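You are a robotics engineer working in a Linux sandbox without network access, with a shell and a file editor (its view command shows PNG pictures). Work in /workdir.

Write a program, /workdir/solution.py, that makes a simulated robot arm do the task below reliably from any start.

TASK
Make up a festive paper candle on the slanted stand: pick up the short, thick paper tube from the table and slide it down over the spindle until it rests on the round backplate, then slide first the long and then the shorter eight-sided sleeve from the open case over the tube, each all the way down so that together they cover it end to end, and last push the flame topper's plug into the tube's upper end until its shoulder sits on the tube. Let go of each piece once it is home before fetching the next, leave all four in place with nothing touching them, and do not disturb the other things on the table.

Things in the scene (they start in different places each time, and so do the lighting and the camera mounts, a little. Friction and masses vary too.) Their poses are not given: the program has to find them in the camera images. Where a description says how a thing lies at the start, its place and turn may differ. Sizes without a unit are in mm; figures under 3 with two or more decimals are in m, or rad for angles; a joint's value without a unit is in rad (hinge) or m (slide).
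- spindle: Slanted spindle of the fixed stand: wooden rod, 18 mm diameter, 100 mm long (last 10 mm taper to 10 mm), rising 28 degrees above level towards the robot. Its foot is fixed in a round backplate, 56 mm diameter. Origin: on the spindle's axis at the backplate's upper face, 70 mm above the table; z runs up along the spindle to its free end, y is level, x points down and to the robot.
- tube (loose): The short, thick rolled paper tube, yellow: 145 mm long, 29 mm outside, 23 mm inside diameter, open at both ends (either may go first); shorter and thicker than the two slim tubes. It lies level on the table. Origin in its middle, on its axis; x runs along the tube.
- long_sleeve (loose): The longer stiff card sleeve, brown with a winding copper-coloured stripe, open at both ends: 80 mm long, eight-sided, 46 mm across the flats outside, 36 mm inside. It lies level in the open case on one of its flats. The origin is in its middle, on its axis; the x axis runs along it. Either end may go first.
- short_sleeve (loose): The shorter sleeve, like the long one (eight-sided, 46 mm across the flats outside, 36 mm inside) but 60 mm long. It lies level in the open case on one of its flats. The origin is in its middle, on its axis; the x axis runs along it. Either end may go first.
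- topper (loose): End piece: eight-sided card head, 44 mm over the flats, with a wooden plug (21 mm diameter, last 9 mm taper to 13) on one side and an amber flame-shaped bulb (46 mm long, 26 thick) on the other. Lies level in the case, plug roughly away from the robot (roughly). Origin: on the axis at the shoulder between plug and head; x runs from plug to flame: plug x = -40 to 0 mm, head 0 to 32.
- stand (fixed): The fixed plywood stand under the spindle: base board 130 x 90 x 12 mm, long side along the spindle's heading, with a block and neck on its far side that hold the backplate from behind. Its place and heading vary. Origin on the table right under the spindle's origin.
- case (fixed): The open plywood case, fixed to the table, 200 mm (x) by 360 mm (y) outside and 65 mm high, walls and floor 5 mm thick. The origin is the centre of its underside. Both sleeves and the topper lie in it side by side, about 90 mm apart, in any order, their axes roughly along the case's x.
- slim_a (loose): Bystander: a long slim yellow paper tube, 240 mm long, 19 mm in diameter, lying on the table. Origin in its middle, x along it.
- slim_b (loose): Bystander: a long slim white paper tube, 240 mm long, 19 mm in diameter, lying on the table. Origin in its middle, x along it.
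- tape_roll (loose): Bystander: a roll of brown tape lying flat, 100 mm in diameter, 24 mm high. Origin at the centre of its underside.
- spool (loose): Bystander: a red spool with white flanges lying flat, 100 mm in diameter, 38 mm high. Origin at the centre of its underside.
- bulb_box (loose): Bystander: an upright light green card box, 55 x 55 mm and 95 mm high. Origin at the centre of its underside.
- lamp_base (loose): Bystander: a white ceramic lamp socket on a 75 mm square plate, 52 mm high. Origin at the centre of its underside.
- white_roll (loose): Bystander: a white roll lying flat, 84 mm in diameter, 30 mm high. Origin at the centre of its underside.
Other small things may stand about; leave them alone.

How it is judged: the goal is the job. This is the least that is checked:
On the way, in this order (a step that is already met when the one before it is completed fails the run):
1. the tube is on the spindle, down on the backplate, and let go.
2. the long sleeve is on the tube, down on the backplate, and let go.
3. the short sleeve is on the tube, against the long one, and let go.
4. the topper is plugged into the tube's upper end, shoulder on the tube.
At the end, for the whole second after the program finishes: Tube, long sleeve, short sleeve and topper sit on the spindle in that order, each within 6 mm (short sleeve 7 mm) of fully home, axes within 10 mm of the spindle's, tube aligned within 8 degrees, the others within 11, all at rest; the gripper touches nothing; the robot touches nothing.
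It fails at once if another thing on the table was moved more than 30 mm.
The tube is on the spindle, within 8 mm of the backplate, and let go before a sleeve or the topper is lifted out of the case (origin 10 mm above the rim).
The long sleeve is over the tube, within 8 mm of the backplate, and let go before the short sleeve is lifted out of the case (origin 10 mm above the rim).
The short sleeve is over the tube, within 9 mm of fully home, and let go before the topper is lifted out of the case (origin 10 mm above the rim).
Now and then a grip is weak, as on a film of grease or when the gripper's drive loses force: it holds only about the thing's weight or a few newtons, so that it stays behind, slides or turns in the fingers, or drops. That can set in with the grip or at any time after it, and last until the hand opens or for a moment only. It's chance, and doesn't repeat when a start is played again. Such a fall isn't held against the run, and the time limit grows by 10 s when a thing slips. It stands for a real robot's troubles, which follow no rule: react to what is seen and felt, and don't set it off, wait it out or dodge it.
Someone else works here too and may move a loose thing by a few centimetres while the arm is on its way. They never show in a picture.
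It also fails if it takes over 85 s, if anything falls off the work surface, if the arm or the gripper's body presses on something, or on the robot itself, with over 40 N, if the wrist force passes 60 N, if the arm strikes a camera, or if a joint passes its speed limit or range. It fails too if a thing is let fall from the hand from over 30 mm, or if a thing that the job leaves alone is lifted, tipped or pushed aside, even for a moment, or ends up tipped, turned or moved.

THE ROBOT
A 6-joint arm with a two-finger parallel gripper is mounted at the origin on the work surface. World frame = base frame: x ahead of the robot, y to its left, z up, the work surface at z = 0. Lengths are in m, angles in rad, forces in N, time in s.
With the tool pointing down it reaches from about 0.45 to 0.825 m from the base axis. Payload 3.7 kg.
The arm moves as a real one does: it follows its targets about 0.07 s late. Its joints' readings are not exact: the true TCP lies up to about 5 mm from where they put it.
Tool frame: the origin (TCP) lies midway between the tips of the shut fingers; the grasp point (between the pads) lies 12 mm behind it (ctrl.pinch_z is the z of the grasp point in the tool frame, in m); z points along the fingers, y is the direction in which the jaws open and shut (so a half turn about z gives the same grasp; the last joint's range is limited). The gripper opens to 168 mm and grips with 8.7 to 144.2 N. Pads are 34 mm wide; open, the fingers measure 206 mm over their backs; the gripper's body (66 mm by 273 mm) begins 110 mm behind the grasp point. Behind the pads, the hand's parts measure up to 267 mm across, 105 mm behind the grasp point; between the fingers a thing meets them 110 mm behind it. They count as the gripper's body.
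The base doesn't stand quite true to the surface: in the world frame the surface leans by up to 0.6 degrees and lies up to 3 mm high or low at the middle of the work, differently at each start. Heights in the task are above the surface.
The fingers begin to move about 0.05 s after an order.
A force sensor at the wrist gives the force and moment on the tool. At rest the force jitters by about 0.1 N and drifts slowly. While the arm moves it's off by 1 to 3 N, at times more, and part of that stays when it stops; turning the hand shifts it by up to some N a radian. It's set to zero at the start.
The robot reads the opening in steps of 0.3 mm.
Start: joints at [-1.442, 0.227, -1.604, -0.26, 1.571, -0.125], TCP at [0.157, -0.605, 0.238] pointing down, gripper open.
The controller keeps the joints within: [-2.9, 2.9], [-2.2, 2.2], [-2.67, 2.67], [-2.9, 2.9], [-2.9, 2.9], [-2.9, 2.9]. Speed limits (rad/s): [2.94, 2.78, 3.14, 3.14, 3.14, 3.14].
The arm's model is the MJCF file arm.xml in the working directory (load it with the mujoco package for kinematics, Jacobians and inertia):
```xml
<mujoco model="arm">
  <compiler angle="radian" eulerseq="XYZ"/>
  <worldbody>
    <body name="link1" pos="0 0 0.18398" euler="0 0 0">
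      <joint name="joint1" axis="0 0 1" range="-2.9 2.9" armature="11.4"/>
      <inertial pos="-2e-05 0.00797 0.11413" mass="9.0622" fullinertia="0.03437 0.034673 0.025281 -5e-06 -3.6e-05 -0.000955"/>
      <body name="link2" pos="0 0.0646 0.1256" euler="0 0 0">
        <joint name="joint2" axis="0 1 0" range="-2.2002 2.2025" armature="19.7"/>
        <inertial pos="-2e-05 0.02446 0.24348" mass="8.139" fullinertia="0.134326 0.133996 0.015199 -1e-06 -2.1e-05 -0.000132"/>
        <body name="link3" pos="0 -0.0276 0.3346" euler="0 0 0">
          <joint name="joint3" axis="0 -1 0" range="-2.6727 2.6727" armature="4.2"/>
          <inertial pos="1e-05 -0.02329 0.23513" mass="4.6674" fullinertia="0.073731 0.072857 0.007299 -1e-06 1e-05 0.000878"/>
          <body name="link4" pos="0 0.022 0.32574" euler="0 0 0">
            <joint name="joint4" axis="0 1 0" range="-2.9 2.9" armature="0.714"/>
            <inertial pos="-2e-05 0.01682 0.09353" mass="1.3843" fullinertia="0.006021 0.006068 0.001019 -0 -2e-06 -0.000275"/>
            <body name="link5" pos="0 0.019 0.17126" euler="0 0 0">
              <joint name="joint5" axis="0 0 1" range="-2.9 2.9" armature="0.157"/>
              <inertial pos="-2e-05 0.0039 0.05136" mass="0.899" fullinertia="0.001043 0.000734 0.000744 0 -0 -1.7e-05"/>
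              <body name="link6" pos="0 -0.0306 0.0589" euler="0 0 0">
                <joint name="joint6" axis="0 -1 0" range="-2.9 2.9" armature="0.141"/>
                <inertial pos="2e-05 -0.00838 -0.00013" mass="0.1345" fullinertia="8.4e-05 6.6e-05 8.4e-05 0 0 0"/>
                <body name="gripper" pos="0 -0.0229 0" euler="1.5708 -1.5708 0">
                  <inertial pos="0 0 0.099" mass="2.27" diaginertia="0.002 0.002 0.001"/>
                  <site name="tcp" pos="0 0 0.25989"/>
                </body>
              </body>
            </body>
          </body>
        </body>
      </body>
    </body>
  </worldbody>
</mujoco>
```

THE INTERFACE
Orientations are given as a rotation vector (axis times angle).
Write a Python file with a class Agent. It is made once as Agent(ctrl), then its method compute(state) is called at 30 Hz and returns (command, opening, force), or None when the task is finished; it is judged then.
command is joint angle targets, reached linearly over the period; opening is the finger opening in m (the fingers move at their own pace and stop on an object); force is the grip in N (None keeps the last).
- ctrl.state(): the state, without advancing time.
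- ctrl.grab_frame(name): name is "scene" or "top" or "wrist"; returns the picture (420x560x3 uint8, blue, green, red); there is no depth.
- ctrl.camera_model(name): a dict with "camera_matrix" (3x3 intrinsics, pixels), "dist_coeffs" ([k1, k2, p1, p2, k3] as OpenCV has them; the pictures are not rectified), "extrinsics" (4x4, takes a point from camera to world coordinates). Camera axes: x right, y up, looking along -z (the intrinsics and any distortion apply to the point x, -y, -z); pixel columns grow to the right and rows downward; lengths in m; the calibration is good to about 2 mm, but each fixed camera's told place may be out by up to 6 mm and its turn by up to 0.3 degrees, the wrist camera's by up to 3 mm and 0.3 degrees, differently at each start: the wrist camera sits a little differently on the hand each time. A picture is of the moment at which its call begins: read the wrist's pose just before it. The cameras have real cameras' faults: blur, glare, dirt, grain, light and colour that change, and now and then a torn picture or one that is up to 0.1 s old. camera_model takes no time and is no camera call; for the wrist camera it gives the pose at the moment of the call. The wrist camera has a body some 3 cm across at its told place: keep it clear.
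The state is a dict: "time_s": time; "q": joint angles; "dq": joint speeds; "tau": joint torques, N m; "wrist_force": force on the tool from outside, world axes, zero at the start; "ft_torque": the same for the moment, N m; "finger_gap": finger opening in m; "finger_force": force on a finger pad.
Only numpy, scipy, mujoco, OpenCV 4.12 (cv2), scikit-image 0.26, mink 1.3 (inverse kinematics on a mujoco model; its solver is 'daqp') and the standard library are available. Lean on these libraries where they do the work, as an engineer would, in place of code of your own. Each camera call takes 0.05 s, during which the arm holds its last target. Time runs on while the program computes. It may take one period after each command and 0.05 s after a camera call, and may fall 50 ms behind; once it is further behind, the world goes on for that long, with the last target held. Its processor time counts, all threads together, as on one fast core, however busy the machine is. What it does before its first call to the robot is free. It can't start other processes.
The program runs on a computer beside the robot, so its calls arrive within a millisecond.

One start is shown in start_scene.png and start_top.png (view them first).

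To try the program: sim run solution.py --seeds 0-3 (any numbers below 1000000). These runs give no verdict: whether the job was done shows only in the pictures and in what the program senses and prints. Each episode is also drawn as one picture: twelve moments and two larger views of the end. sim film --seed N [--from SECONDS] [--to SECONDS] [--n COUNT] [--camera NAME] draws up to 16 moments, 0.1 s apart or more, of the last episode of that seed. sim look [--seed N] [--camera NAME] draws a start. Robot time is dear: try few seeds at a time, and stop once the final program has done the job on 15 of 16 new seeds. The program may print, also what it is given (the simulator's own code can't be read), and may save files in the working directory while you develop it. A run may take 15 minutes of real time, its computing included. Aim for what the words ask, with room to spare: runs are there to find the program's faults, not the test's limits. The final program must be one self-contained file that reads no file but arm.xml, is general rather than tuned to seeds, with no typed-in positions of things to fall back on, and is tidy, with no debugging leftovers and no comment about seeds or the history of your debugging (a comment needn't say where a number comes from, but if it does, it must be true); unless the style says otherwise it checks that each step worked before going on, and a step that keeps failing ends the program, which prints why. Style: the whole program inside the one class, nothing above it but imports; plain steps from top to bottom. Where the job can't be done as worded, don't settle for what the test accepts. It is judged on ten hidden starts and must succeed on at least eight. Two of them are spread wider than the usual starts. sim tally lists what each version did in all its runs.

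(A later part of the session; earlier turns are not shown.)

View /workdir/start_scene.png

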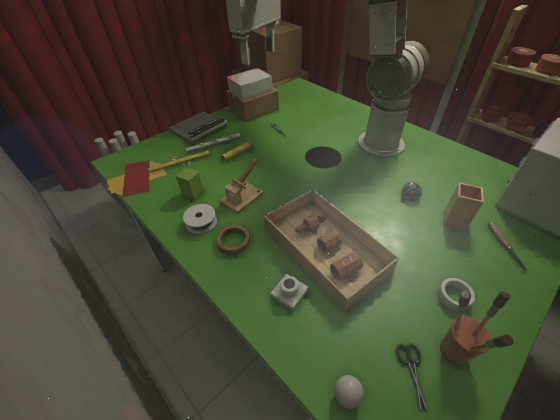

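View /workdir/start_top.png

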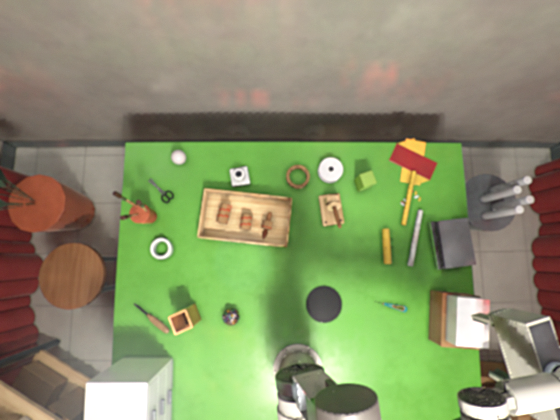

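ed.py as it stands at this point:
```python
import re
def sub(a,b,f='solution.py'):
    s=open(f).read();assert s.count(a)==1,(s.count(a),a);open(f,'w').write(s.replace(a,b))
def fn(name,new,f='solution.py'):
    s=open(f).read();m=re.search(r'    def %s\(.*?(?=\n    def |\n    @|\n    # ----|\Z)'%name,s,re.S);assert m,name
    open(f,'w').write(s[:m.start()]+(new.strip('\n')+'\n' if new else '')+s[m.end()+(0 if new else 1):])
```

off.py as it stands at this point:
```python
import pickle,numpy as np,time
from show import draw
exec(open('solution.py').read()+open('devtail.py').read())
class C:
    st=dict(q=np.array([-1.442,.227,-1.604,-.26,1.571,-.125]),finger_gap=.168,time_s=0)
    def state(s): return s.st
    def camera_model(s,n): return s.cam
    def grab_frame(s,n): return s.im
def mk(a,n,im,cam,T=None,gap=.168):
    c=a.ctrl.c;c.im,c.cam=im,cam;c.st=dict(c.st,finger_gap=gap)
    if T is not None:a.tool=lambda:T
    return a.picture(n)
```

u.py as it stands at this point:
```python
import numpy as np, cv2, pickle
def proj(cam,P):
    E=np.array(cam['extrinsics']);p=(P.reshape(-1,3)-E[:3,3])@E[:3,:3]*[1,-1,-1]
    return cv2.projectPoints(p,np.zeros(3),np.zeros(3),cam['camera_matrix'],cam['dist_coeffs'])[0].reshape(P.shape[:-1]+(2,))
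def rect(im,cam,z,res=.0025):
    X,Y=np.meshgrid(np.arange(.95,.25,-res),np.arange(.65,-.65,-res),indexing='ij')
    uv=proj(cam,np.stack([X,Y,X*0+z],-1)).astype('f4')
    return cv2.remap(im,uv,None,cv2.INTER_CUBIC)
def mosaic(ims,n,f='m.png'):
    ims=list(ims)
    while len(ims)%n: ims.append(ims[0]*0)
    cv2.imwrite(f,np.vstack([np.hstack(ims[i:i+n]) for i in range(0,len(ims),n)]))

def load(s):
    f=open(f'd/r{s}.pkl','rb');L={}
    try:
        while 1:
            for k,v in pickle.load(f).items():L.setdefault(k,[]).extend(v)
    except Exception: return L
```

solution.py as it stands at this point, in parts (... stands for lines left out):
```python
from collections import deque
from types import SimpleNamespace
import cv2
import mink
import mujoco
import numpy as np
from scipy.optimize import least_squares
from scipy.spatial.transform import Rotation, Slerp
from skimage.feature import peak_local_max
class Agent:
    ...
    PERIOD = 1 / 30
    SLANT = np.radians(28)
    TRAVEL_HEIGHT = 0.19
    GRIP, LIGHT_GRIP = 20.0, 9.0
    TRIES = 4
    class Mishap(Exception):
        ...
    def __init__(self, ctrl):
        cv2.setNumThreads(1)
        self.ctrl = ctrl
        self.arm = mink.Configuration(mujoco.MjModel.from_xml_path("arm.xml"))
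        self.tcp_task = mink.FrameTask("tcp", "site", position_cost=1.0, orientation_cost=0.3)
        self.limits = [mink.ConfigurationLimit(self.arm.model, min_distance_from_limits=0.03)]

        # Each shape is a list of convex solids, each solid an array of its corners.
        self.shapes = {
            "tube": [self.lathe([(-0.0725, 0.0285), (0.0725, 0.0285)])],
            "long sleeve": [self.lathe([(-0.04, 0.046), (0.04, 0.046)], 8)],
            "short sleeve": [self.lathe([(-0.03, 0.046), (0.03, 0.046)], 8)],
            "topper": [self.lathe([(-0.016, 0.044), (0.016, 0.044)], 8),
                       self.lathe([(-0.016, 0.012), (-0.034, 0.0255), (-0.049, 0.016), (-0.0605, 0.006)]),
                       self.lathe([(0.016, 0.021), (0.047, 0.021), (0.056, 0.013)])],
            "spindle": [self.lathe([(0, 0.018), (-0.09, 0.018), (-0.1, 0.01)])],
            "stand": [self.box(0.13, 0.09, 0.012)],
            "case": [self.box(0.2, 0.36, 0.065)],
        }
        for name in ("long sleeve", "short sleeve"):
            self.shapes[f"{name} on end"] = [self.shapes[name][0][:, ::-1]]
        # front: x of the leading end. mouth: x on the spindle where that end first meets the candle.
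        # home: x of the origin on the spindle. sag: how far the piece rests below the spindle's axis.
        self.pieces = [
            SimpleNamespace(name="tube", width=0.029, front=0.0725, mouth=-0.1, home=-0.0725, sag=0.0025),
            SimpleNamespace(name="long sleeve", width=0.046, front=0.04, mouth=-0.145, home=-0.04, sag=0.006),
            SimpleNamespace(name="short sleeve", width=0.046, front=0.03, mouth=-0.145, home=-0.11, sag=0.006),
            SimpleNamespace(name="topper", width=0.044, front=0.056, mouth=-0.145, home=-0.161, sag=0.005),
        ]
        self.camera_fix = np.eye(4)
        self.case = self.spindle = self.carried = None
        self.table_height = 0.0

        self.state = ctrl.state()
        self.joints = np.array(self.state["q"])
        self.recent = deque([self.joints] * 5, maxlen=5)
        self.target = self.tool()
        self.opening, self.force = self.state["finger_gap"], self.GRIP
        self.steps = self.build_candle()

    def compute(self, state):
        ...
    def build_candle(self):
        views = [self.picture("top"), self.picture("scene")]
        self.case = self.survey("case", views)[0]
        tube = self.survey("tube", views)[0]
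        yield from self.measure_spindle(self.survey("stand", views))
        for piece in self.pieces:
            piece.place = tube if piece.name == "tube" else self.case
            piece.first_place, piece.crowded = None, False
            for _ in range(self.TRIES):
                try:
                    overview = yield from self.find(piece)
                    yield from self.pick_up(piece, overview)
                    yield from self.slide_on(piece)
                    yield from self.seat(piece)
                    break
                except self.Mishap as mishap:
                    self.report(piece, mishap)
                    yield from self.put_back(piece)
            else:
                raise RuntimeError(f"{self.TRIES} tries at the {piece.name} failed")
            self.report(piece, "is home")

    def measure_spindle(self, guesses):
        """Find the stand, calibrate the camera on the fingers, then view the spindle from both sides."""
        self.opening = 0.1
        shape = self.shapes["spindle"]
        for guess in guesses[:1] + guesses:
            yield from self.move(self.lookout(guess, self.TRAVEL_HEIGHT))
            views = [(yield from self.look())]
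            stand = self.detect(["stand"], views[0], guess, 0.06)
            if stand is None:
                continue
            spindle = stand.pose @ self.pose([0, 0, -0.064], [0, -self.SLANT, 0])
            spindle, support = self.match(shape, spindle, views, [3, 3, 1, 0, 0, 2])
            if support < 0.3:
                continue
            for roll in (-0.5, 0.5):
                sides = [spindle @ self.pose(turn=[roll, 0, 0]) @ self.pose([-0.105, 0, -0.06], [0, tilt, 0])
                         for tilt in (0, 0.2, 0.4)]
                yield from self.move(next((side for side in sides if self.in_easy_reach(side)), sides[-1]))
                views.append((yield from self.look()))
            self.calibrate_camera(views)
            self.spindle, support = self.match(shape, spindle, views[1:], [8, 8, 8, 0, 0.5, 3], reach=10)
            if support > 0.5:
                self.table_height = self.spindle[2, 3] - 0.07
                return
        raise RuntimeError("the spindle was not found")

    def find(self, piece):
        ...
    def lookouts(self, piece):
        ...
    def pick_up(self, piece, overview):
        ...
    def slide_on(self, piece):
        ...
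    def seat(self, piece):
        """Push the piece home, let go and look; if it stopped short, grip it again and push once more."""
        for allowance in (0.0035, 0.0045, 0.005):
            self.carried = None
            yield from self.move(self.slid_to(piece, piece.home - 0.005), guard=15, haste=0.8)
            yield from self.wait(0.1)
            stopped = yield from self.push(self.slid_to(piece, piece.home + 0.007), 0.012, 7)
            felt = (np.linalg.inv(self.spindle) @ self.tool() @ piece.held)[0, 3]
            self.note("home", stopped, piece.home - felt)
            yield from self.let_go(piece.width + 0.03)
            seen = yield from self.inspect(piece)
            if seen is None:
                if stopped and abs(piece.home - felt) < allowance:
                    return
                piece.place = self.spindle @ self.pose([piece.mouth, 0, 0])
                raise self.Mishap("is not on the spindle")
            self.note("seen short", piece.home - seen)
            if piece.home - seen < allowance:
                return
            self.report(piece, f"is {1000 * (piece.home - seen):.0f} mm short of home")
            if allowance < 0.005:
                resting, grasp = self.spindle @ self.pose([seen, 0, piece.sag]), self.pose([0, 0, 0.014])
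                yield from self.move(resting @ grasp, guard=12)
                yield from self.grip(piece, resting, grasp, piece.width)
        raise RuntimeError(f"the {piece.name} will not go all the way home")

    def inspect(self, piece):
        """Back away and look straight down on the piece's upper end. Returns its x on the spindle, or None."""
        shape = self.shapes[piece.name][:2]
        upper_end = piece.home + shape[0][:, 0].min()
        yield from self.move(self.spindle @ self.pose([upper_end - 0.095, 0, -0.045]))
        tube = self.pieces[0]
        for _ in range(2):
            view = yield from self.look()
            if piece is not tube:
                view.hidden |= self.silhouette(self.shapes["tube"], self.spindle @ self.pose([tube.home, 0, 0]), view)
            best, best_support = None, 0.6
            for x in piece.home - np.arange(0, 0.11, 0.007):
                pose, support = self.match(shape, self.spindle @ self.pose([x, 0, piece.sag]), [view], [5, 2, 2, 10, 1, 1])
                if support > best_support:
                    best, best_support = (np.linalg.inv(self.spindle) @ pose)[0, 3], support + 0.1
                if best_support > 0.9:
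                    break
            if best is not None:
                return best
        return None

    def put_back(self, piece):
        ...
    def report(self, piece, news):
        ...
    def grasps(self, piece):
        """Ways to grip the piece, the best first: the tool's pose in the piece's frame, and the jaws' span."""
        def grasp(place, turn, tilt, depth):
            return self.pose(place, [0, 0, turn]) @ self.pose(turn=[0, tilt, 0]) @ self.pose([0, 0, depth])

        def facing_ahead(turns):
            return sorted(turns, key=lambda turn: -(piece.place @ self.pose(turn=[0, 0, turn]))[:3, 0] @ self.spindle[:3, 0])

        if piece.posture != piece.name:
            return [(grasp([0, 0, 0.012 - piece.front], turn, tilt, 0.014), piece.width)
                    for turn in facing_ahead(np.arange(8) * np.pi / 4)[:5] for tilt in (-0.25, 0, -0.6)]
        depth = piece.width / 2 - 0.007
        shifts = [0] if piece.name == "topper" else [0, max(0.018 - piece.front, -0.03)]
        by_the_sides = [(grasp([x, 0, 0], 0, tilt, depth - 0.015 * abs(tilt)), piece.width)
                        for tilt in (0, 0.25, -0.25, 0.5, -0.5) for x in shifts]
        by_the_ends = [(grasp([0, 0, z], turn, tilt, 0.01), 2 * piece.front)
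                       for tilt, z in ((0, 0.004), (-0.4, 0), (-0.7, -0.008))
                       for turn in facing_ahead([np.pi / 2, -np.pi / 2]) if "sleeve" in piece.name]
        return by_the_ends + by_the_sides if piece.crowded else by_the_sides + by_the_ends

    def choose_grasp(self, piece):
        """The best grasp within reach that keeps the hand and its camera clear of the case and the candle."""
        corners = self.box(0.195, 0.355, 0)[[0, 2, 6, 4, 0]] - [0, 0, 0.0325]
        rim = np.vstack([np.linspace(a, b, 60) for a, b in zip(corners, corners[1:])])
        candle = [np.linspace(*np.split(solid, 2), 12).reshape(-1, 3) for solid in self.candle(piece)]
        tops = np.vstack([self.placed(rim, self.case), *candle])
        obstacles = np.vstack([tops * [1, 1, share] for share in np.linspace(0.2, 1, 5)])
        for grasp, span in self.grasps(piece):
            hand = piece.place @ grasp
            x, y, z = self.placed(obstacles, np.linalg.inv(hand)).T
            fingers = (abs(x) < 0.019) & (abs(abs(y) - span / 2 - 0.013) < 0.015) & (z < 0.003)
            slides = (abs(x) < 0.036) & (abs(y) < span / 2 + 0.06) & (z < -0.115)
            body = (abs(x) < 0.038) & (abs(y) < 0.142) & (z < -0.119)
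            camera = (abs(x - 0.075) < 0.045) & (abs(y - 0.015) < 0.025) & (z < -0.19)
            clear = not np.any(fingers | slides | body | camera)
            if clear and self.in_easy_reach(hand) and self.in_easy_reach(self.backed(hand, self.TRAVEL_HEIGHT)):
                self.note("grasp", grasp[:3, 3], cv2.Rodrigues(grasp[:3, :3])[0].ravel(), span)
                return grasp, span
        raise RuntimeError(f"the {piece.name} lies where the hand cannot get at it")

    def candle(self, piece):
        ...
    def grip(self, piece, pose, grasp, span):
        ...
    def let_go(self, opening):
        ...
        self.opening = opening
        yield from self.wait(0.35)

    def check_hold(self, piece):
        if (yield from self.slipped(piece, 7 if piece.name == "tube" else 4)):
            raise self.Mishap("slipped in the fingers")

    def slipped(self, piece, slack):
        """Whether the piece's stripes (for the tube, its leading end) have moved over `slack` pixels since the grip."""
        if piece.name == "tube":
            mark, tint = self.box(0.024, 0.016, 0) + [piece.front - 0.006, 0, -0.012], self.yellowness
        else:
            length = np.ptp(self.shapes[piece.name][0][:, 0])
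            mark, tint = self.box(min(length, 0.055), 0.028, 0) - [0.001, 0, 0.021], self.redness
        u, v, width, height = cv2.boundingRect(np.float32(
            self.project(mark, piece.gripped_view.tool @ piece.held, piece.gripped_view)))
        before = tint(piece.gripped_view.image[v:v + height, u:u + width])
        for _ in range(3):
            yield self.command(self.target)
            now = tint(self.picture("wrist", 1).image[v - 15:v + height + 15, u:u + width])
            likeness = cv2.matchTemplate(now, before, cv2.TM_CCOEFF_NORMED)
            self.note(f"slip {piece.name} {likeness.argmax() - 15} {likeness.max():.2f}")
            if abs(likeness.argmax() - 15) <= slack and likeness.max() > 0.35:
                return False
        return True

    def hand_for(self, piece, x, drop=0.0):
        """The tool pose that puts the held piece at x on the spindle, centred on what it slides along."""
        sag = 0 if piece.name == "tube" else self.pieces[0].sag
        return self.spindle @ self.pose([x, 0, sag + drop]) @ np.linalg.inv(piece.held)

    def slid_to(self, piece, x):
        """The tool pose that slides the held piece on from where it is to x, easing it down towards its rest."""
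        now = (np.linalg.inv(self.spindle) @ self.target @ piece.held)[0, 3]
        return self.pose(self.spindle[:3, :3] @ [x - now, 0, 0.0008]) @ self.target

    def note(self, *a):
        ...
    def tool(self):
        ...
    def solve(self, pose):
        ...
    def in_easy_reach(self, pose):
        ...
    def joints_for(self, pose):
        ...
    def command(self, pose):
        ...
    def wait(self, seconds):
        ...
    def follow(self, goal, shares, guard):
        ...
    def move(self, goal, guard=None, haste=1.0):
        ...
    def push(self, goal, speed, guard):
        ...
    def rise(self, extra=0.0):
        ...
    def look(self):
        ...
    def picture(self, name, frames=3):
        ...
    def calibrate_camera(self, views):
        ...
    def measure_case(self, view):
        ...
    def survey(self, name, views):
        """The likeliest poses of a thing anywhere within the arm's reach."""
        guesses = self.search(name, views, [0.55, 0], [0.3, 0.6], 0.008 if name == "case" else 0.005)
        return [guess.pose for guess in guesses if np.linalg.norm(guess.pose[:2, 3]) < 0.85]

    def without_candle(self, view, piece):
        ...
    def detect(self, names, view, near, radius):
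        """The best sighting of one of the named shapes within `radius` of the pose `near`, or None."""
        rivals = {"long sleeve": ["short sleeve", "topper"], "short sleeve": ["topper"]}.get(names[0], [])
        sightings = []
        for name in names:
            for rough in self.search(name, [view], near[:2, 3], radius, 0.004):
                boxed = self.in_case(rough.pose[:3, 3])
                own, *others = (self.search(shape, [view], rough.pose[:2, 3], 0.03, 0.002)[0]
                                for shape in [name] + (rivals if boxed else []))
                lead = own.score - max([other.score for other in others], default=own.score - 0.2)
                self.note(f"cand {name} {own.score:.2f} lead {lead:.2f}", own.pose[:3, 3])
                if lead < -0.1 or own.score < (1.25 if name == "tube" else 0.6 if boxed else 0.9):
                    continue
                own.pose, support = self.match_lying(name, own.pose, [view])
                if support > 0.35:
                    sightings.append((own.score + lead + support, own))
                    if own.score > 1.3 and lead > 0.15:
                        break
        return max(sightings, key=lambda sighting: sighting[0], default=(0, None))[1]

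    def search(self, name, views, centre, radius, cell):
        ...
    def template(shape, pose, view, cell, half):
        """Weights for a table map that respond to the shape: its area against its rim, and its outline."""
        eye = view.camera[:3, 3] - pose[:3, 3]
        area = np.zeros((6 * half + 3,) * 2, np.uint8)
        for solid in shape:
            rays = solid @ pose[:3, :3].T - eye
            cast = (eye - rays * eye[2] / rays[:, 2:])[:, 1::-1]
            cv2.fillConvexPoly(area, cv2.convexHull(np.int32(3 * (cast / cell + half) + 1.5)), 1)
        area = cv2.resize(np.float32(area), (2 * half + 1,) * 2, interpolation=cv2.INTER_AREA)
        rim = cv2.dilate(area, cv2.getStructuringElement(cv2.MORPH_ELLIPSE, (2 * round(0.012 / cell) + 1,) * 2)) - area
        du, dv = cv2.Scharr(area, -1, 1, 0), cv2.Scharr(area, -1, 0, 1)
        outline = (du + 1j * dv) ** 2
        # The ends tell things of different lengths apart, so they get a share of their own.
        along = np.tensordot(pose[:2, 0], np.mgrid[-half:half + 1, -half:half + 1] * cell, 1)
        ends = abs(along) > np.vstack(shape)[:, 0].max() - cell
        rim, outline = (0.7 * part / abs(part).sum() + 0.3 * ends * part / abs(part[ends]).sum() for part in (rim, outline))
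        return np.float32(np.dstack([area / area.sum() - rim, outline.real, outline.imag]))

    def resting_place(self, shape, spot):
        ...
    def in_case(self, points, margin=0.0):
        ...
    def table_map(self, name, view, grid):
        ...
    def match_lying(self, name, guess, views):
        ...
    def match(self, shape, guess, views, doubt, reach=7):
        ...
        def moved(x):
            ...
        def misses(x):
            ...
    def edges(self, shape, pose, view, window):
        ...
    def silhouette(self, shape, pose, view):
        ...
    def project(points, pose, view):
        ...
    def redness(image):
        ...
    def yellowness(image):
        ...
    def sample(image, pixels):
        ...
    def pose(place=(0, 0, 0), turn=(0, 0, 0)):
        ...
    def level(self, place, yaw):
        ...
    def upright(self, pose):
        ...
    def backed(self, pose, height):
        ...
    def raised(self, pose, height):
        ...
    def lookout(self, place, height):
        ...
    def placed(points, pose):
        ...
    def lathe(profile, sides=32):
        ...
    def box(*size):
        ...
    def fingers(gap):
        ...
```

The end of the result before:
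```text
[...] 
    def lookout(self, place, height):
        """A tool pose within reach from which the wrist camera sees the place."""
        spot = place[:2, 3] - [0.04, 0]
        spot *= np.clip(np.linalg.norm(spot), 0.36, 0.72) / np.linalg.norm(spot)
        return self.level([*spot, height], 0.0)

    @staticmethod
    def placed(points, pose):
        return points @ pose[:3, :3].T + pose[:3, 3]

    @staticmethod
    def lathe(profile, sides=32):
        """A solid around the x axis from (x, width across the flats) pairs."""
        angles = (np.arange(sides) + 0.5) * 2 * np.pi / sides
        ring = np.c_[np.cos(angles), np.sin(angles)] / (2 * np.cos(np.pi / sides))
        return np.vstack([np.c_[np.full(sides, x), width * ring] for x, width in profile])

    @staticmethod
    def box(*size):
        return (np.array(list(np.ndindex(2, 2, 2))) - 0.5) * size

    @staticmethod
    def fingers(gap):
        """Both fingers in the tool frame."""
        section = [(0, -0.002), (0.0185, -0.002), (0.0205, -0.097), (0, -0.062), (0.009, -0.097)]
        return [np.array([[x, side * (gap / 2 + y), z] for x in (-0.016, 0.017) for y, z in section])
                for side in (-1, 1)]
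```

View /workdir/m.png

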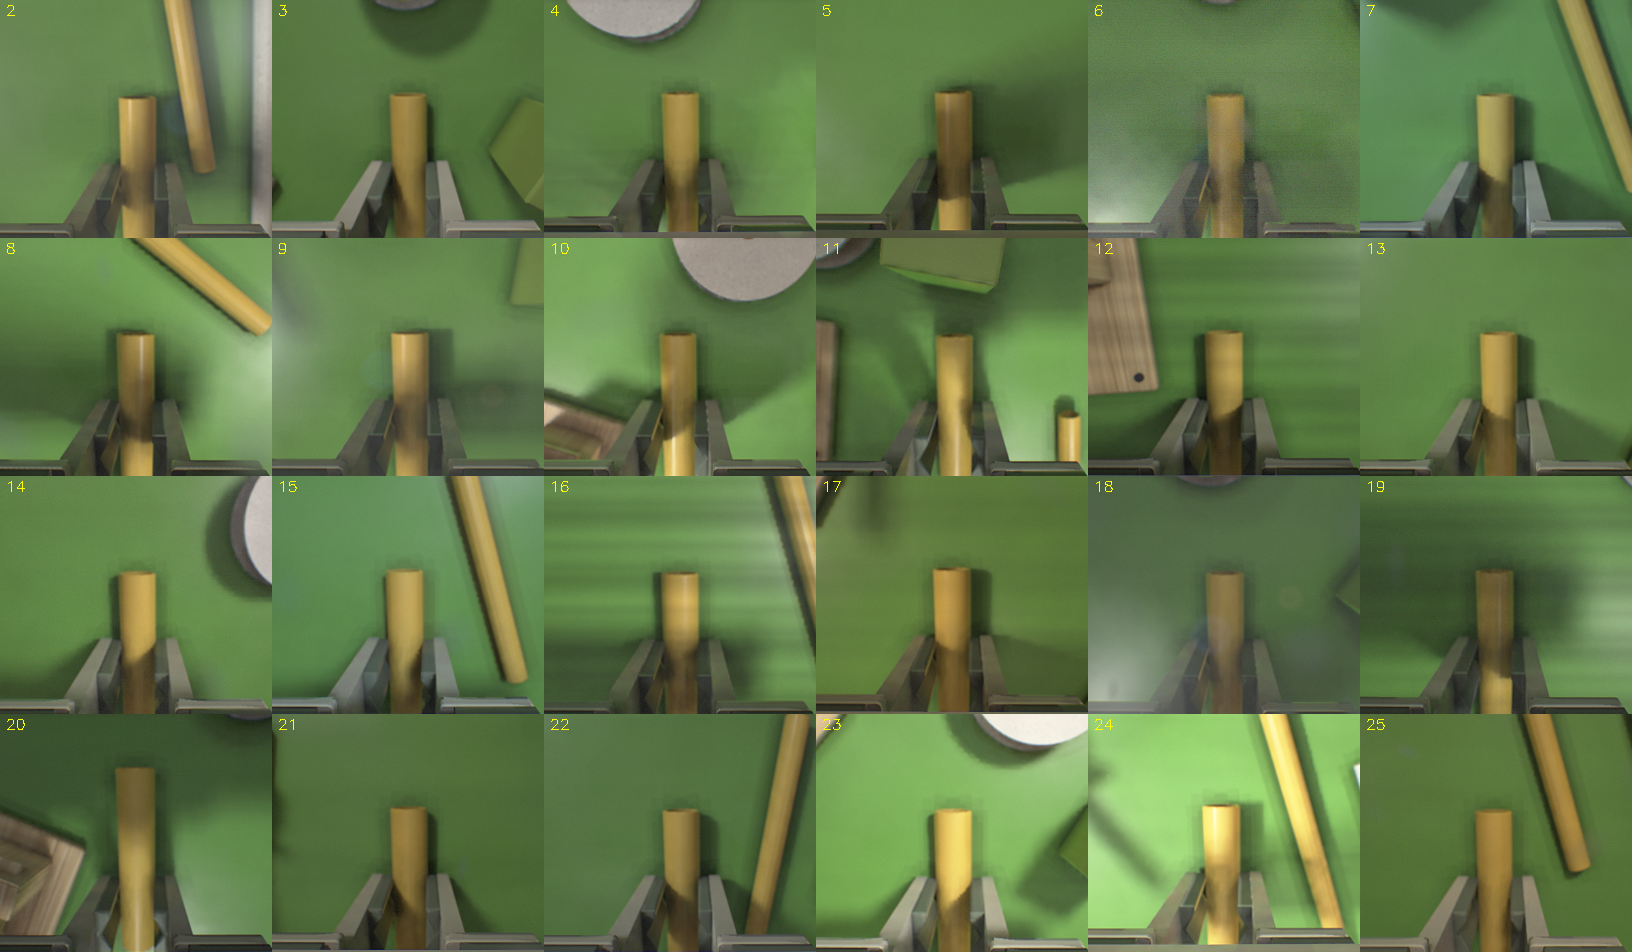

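```bash
cd /workdir; cp solution.py v_notes.py; python - <<'E'
from ed import *
import re
fn('note','')
s=open('solution.py').read();s=re.sub(r' *self\.note\(.*\n','',s);open('solution.py','w').write(s)
sub('''        self.camera_fix = np.eye(4)
''','''        for piece in self.pieces:
            piece.first_place = piece.place = piece.posture = None  # where it lay at first, where and how it lies now
            piece.held = piece.span = piece.gripped_view = None  # its pose in the hand, the jaws' gap, its picture
            piece.crowded = False  # whether the fingers met something on their last way down to it
        self.camera_fix = np.eye(4)
''')
sub('''            piece.first_place, piece.crowded = None, False
''','')
sub('''                    yield from self.pick_up(piece, overview)
''','''                    yield from self.take_hold(piece, overview)
                    yield from self.lift(piece)
''')
sub('if support < 0.3:','if support < 0.2:');sub('''            if support > 0.5:
                self.table''','''            if support > 0.4:
                self.table''')
fn('pick_up','''
    def take_hold(self, piece, overview):
        """Look again from just above the piece, since someone may have moved it; then go down and grip it."""
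        grasp, span = self.choose_grasp(piece)
        self.opening = span + 0.012
        strayed = self.strayed(piece)
        if strayed or not self.in_case(piece.place[:3, 3]):
            yield from self.move(self.backed(piece.place @ grasp, self.TRAVEL_HEIGHT))
        top = piece.place[2, 3] + np.vstack(self.shapes[piece.posture])[:, 2].max()
        yield from self.move(self.backed(piece.place @ grasp, top + 0.028))

        view = self.without_candle((yield from self.look()), piece)
        here, nearby = (self.search(piece.posture, [view], piece.place[:2, 3], radius, 0.002)[0]
                        for radius in (0.004, 0.05))
        if here.score < max(nearby.score - 0.15, 0.35):
            raise self.Mishap("is no longer where it was")
        views = [view] if piece.name == "tube" else [overview, view]
        piece.place, _ = self.match_lying(piece.posture, piece.place, views)

        goal = piece.place @ grasp
        piece.crowded = yield from self.push(goal, 0.03, guard=12) if strayed else self.move(goal, guard=12, haste=0.7)
        if piece.crowded:
            yield self.command(self.tool())
            raise self.Mishap("has something in the way of the fingers")
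        yield from self.grip(piece, piece.place, grasp, span)

    def lift(self, piece):
        """Lift the piece, drawing it out first if it lies under the candle, and check the grip."""
        tip = self.upright(self.spindle @ self.pose([piece.mouth, 0, 0]))
        x, y, _ = self.placed(np.vstack(self.shapes[piece.posture]), np.linalg.inv(tip) @ piece.place).T
        under_candle = y.min() < 0.026 and y.max() > -0.026 and -0.018 < x.max() < 0.1
        if under_candle and self.target[:3, 0] @ tip[:3, 0] > 0.75:
            out = -self.spindle[:3, 0] * (x.max() + 0.018) / np.cos(self.SLANT)
            yield from self.move(self.pose(out) @ self.target, guard=12, haste=0.7)
        yield from self.move(self.backed(self.target, self.TRAVEL_HEIGHT), haste=0.9)
        if self.strayed(piece):
            # The candle may have hidden the piece in the picture taken at the grip.
            piece.gripped_view = yield from self.look()
        if not self.can_put_on(piece, piece.held):
            raise self.Mishap("needs a better grip")
        yield from self.check_hold(piece)

    @staticmethod
    def strayed(piece):
        return piece.posture != piece.name or np.linalg.norm((piece.place - piece.first_place)[:2, 3]) > 0.01
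''')
sub('''        for grasp, span in self.grasps(piece):
            hand''','''        makeshift = None
        for grasp, span in self.grasps(piece):
            hand''')
sub('''                return grasp, span
        raise RuntimeError(f"the {piece.name} lies where the hand cannot get at it")
''','''                if self.can_put_on(piece, np.linalg.inv(grasp)):
                    return grasp, span
                makeshift = makeshift or (grasp, span)
        if makeshift is None:
            raise RuntimeError(f"the {piece.name} lies where the hand cannot get at it")
        return makeshift

    def can_put_on(self, piece, held):
        """Whether the piece, held this way, points forward in the hand and can be taken all the way home."""
        ends_of_way = ([piece.home + 0.007, 0, 0], [piece.mouth - piece.front - 0.015, 0, -0.05])
        return held[0, 0] > 0.85 and piece.posture == piece.name and all(
            self.in_easy_reach(self.spindle @ self.pose(place) @ np.linalg.inv(held)) for place in ends_of_way)
''')
sub('''        shifts = [0] if piece.name == "topper" else [0, max(0.018 - piece.front, -0.03)]
''','''        shifts = {"tube": [0, -0.03, 0.03], "topper": [0]}.get(piece.name, [0, 0.018 - piece.front])
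''')
sub('''            return sorted(turns, key=lambda turn: -(piece.place @ self.pose(turn=[0, 0, turn]))[:3, 0] @ self.spindle[:3, 0])
''','''            ahead = self.spindle[:3, 0] @ piece.place[:3, :2]
            return sorted(turns, key=lambda turn: -ahead @ [np.cos(turn), np.sin(turn)])
''')
fn('slipped','''
    def slipped(self, piece, slack):
        """Whether the piece's stripes (or the tube's leading end) have moved over `slack` pixels since the grip."""
        if piece.name == "tube":
            mark, tint = self.box(0.024, 0.016, 0) + [piece.front - 0.006, 0, -0.012], self.yellowness
        else:
            length = np.ptp(self.shapes[piece.name][0][:, 0])
            mark, tint = self.box(min(length, 0.055), 0.028, 0) - [0.001, 0, 0.021], self.redness
        u, v, width, height = cv2.boundingRect(np.float32(
            self.project(mark, piece.gripped_view.tool @ piece.held, piece.gripped_view)))
        margin = 15

        def pattern(view):
            patch = tint(view.image[max(v - margin, 0):v + height + margin, u:u + width])
            return cv2.GaussianBlur(patch, (0, 0), 1) - cv2.GaussianBlur(patch, (0, 0), 8)

        before = pattern(piece.gripped_view)[margin:-margin]
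        for _ in range(3):
            yield self.command(self.target)
            likeness = cv2.matchTemplate(pattern(self.picture("wrist", 1)), before, cv2.TM_CCOEFF_NORMED)
            if abs(likeness.argmax() - margin) <= slack and likeness.max() > 0.3:
                return False
        return True
''')
sub('7 if piece.name == "tube" else 4','9 if piece.name == "tube" else 4')
sub('''        return [guess.pose for guess in guesses if np.linalg.norm(guess.pose[:2, 3]) < 0.85]
''','''        poses = [guess.pose for guess in guesses if np.linalg.norm(guess.pose[:2, 3]) < 0.87]
        if not poses:
            raise RuntimeError(f"the {name} was not found")
        return poses
''')
sub('''                    if own.score > 1.3 and lead > 0.15:
                        break
''','''                    if own.score > 1.25 and lead > 0.15 and support > 0.6:
                        return own
''')
sub('''        rim, outline = (0.7 * part / abs(part).sum() + 0.3 * ends * part / abs(part[ends]).sum() for part in (rim, outline))''','''        rim, outline = (0.7 * part / abs(part).sum() + 0.3 * ends * part / abs(part[ends]).sum()
                        for part in (rim, outline))''')
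sub('''                pose, support = self.match(shape, self.spindle @ self.pose([x, 0, piece.sag]), [view], [5, 2, 2, 10, 1, 1])''','''                guess = self.spindle @ self.pose([x, 0, piece.sag])
                pose, support = self.match(shape, guess, [view], [5, 2, 2, 10, 1, 1])''')
sub('0.022, 8)','0.022, guard=8)');sub('0.012, 7)','0.012, guard=7)');sub('0.05, 20)','0.05, guard=20)')
sub('''            self.carried = None
            yield from self.move(self.slid_to''','''            self.carried = None  # Once on the candle, it cannot fall.
            yield from self.move(self.slid_to''')
E
awk 'length>120{print FILENAME": "FNR}' solution.py
cat > t5.py <<'E'
# replay slip checks
from off import *
from u import load
import re,collections
H=collections.defaultdict(list);mt=cv2.matchTemplate
def spy(*a):
    r=mt(*a);spy.r=(int(r.argmax()-15),round(float(r.max()),2));return r
cv2.matchTemplate=spy
for s in range(2,26):
    L=load(s);a=Agent(C());a.command=lambda p:None
    for p in a.pieces:
        ns=[n for n in L['notes'] if 'slip '+p.name in n][:3]
        if not ns or (s==20 and p.name=='tube'):continue
        T=np.array([v['state']['time_s'] for v in L['views']]);ids=[abs(T-float(n[:5])).argmin() for n in ns]
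        def V(i):
            v=L['views'][i];return mk(a,v['name'],v['raw'],dict(v['model'],extrinsics=v['camera']),v['tool'],v['state']['finger_gap'])
        p.gripped_view=V(ids[0]-1);p.held=a.pose([0,0,.007-p.width/2])
        for i,n in zip(ids,ns):
            V(i);list(a.slipped(p,4));H[p.name].append((spy.r[1],spy.r[0],s,n.split(p.name)[1]))
for k,v in H.items():print(k,sorted(v)[:7],[x for x in v if abs(x[1])>3])
E
python t5.py
cat > reach2.py <<'E'
from off import *
a=Agent(C());q0=a.solve(a.level([.55,0,.19],0))
for x in(.42,.45,.48,.51,.68,.71,.74,.77):
  for y,h in((0,0),(-.15,.35),(.05,-.35),(-.15,-.35)):
    a.spindle=a.level([x,y,.07],h)@a.pose(turn=[0,-a.SLANT,0]);a.joints=q0;o=[]
    for p in a.pieces:
        p.posture=p.name;o.append(next((t for t in(0,.25,-.25,.5) if a.can_put_on(p,np.linalg.inv(a.pose(turn=[0,t,0])@a.pose([0,0,.015])))),None))
    print(x,y,h,o)
E
python reach2.py
```

```text
tube [(0.36, -1, 13, ' -2 0.68'), (0.59, 5, 19, ' 5 0.78'), (0.6, 4, 16, ' 6 0.87'), (0.64, 3, 8, ' 3 0.79'), (0.65, 4, 13, ' 4 0.87'), (0.68, 2, 17, ' 1 0.85'), (0.69, 5, 19, ' 1 0.82')] [(0.77, 5, 3, ' 5 0.91'), (0.7, 4, 12, ' 5 0.81'), (0.65, 4, 13, ' 4 0.87'), (0.88, 6, 14, ' 6 0.95'), (0.77, 4, 15, ' 3 0.90'), (0.82, 4, 15, ' 4 0.91'), (0.6, 4, 16, ' 6 0.87'), (0.59, 5, 19, ' 5 0.78'), (0.69, 5, 19, ' 1 0.82'), (0.82, 5, 23, ' 5 0.90'), (0.84, 5, 25, ' 5 0.94')]
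long sleeve [(0.05, 5, 25, ' -12 -0.11'), (0.05, 15, 23, ' 0 0.99'), (0.06, 15, 23, ' 0 1.00'), (0.16, -7, 13, ' -3 0.10'), (0.16, -7, 13, ' 6 -0.10'), (0.49, 6, 16, ' 0 0.99'), (0.67, -6, 18, ' 0 0.43')] [(0.93, -4, 12, ' -4 0.93'), (0.91, -4, 12, ' -4 0.91'), (0.92, -4, 12, ' -4 0.92'), (0.16, -7, 13, ' -3 0.10'), (0.16, -7, 13, ' 6 -0.10'), (0.49, 6, 16, ' 0 0.99'), (0.87, 15, 17, ' 0 0.97'), (0.96, -6, 18, ' 0 0.99'), (0.67, -6, 18, ' 0 0.43'), (0.06, 15, 23, ' 0 1.00'), (0.05, 15, 23, ' 0 0.99'), (0.05, 5, 25, ' -12 -0.11'), (0.95, -6, 25, ' 0 1.00')]
short sleeve [(0.02, -15, 12, ' 0 0.96'), (0.05, -15, 12, ' 0 0.86'), (0.16, -6, 19, ' -8 0.21'), (0.18, -5, 19, ' -7 0.20'), (0.2, -15, 20, ' 0 0.98'), (0.24, -15, 20, ' 0 0.96'), (0.41, -1, 18, ' 0 0.34')] [(0.02, -15, 12, ' 0 0.96'), (0.05, -15, 12, ' 0 0.86'), (0.18, -5, 19, ' -7 0.20'), (0.16, -6, 19, ' -8 0.21'), (0.2, -15, 20, ' 0 0.98'), (0.24, -15, 20, ' 0 0.96'), (0.83, -8, 21, ' -8 0.92'), (0.83, -8, 21, ' -8 0.92'), (0.78, -15, 24, ' 0 1.00'), (0.68, -15, 24, ' 0 0.83')]
topper [(0.67, 0, 14, ' 0 0.66'), (0.7, 1, 6, ' 0 0.59'), (0.72, 1, 6, ' 0 0.54'), (0.73, 0, 17, ' 0 0.72'), (0.73, 1, 7, ' 0 0.58'), (0.73, 1, 14, ' 0 0.57'), (0.73, 1, 25, ' 0 0.60')] []
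0.42 0 0 [0, 0, 0, 0]
0.42 -0.15 0.35 [0, 0, 0, 0]
0.42 0.05 -0.35 [0, 0, 0, 0]
0.42 -0.15 -0.35 [0, 0, 0, 0]
0.45 0 0 [0, 0, 0, 0]
0.45 -0.15 0.35 [0, 0, 0, 0]
0.45 0.05 -0.35 [0, 0, 0, 0]
0.45 -0.15 -0.35 [0, 0, 0, 0]
0.48 0 0 [0, 0, 0, 0]
0.48 -0.15 0.35 [0, 0, 0, 0]
0.48 0.05 -0.35 [0, 0, 0, 0]
0.48 -0.15 -0.35 [0, 0, 0, 0]
0.51 0 0 [0, 0, 0, 0]
0.51 -0.15 0.35 [0, 0, 0, 0]
0.51 0.05 -0.35 [0, 0, 0, 0]
0.51 -0.15 -0.35 [0, 0, 0, 0]
0.68 0 0 [0, 0, 0, 0]
0.68 -0.15 0.35 [0, 0, 0, 0]
0.68 0.05 -0.35 [0, 0, 0, 0]
0.68 -0.15 -0.35 [0, 0, 0, 0]
0.71 0 0 [0, 0, 0, 0]
0.71 -0.15 0.35 [0, 0, 0, 0]
0.71 0.05 -0.35 [0, 0, 0, 0]
0.71 -0.15 -0.35 [0, 0.25, 0, 0]
0.74 0 0 [0, 0.25, 0, 0]
0.74 -0.15 0.35 [0, 0.25, 0, 0]
0.74 0.05 -0.35 [0, 0.25, 0, 0]
0.74 -0.15 -0.35 [0.25, 0.25, 0, 0]
0.77 0 0 [0.25, 0.25, 0, 0]
0.77 -0.15 0.35 [0.25, 0.25, 0, 0]
0.77 0.05 -0.35 [0.25, 0.25, 0, 0]
0.77 -0.15 -0.35 [0.25, 0.25, 0.25, 0]
```

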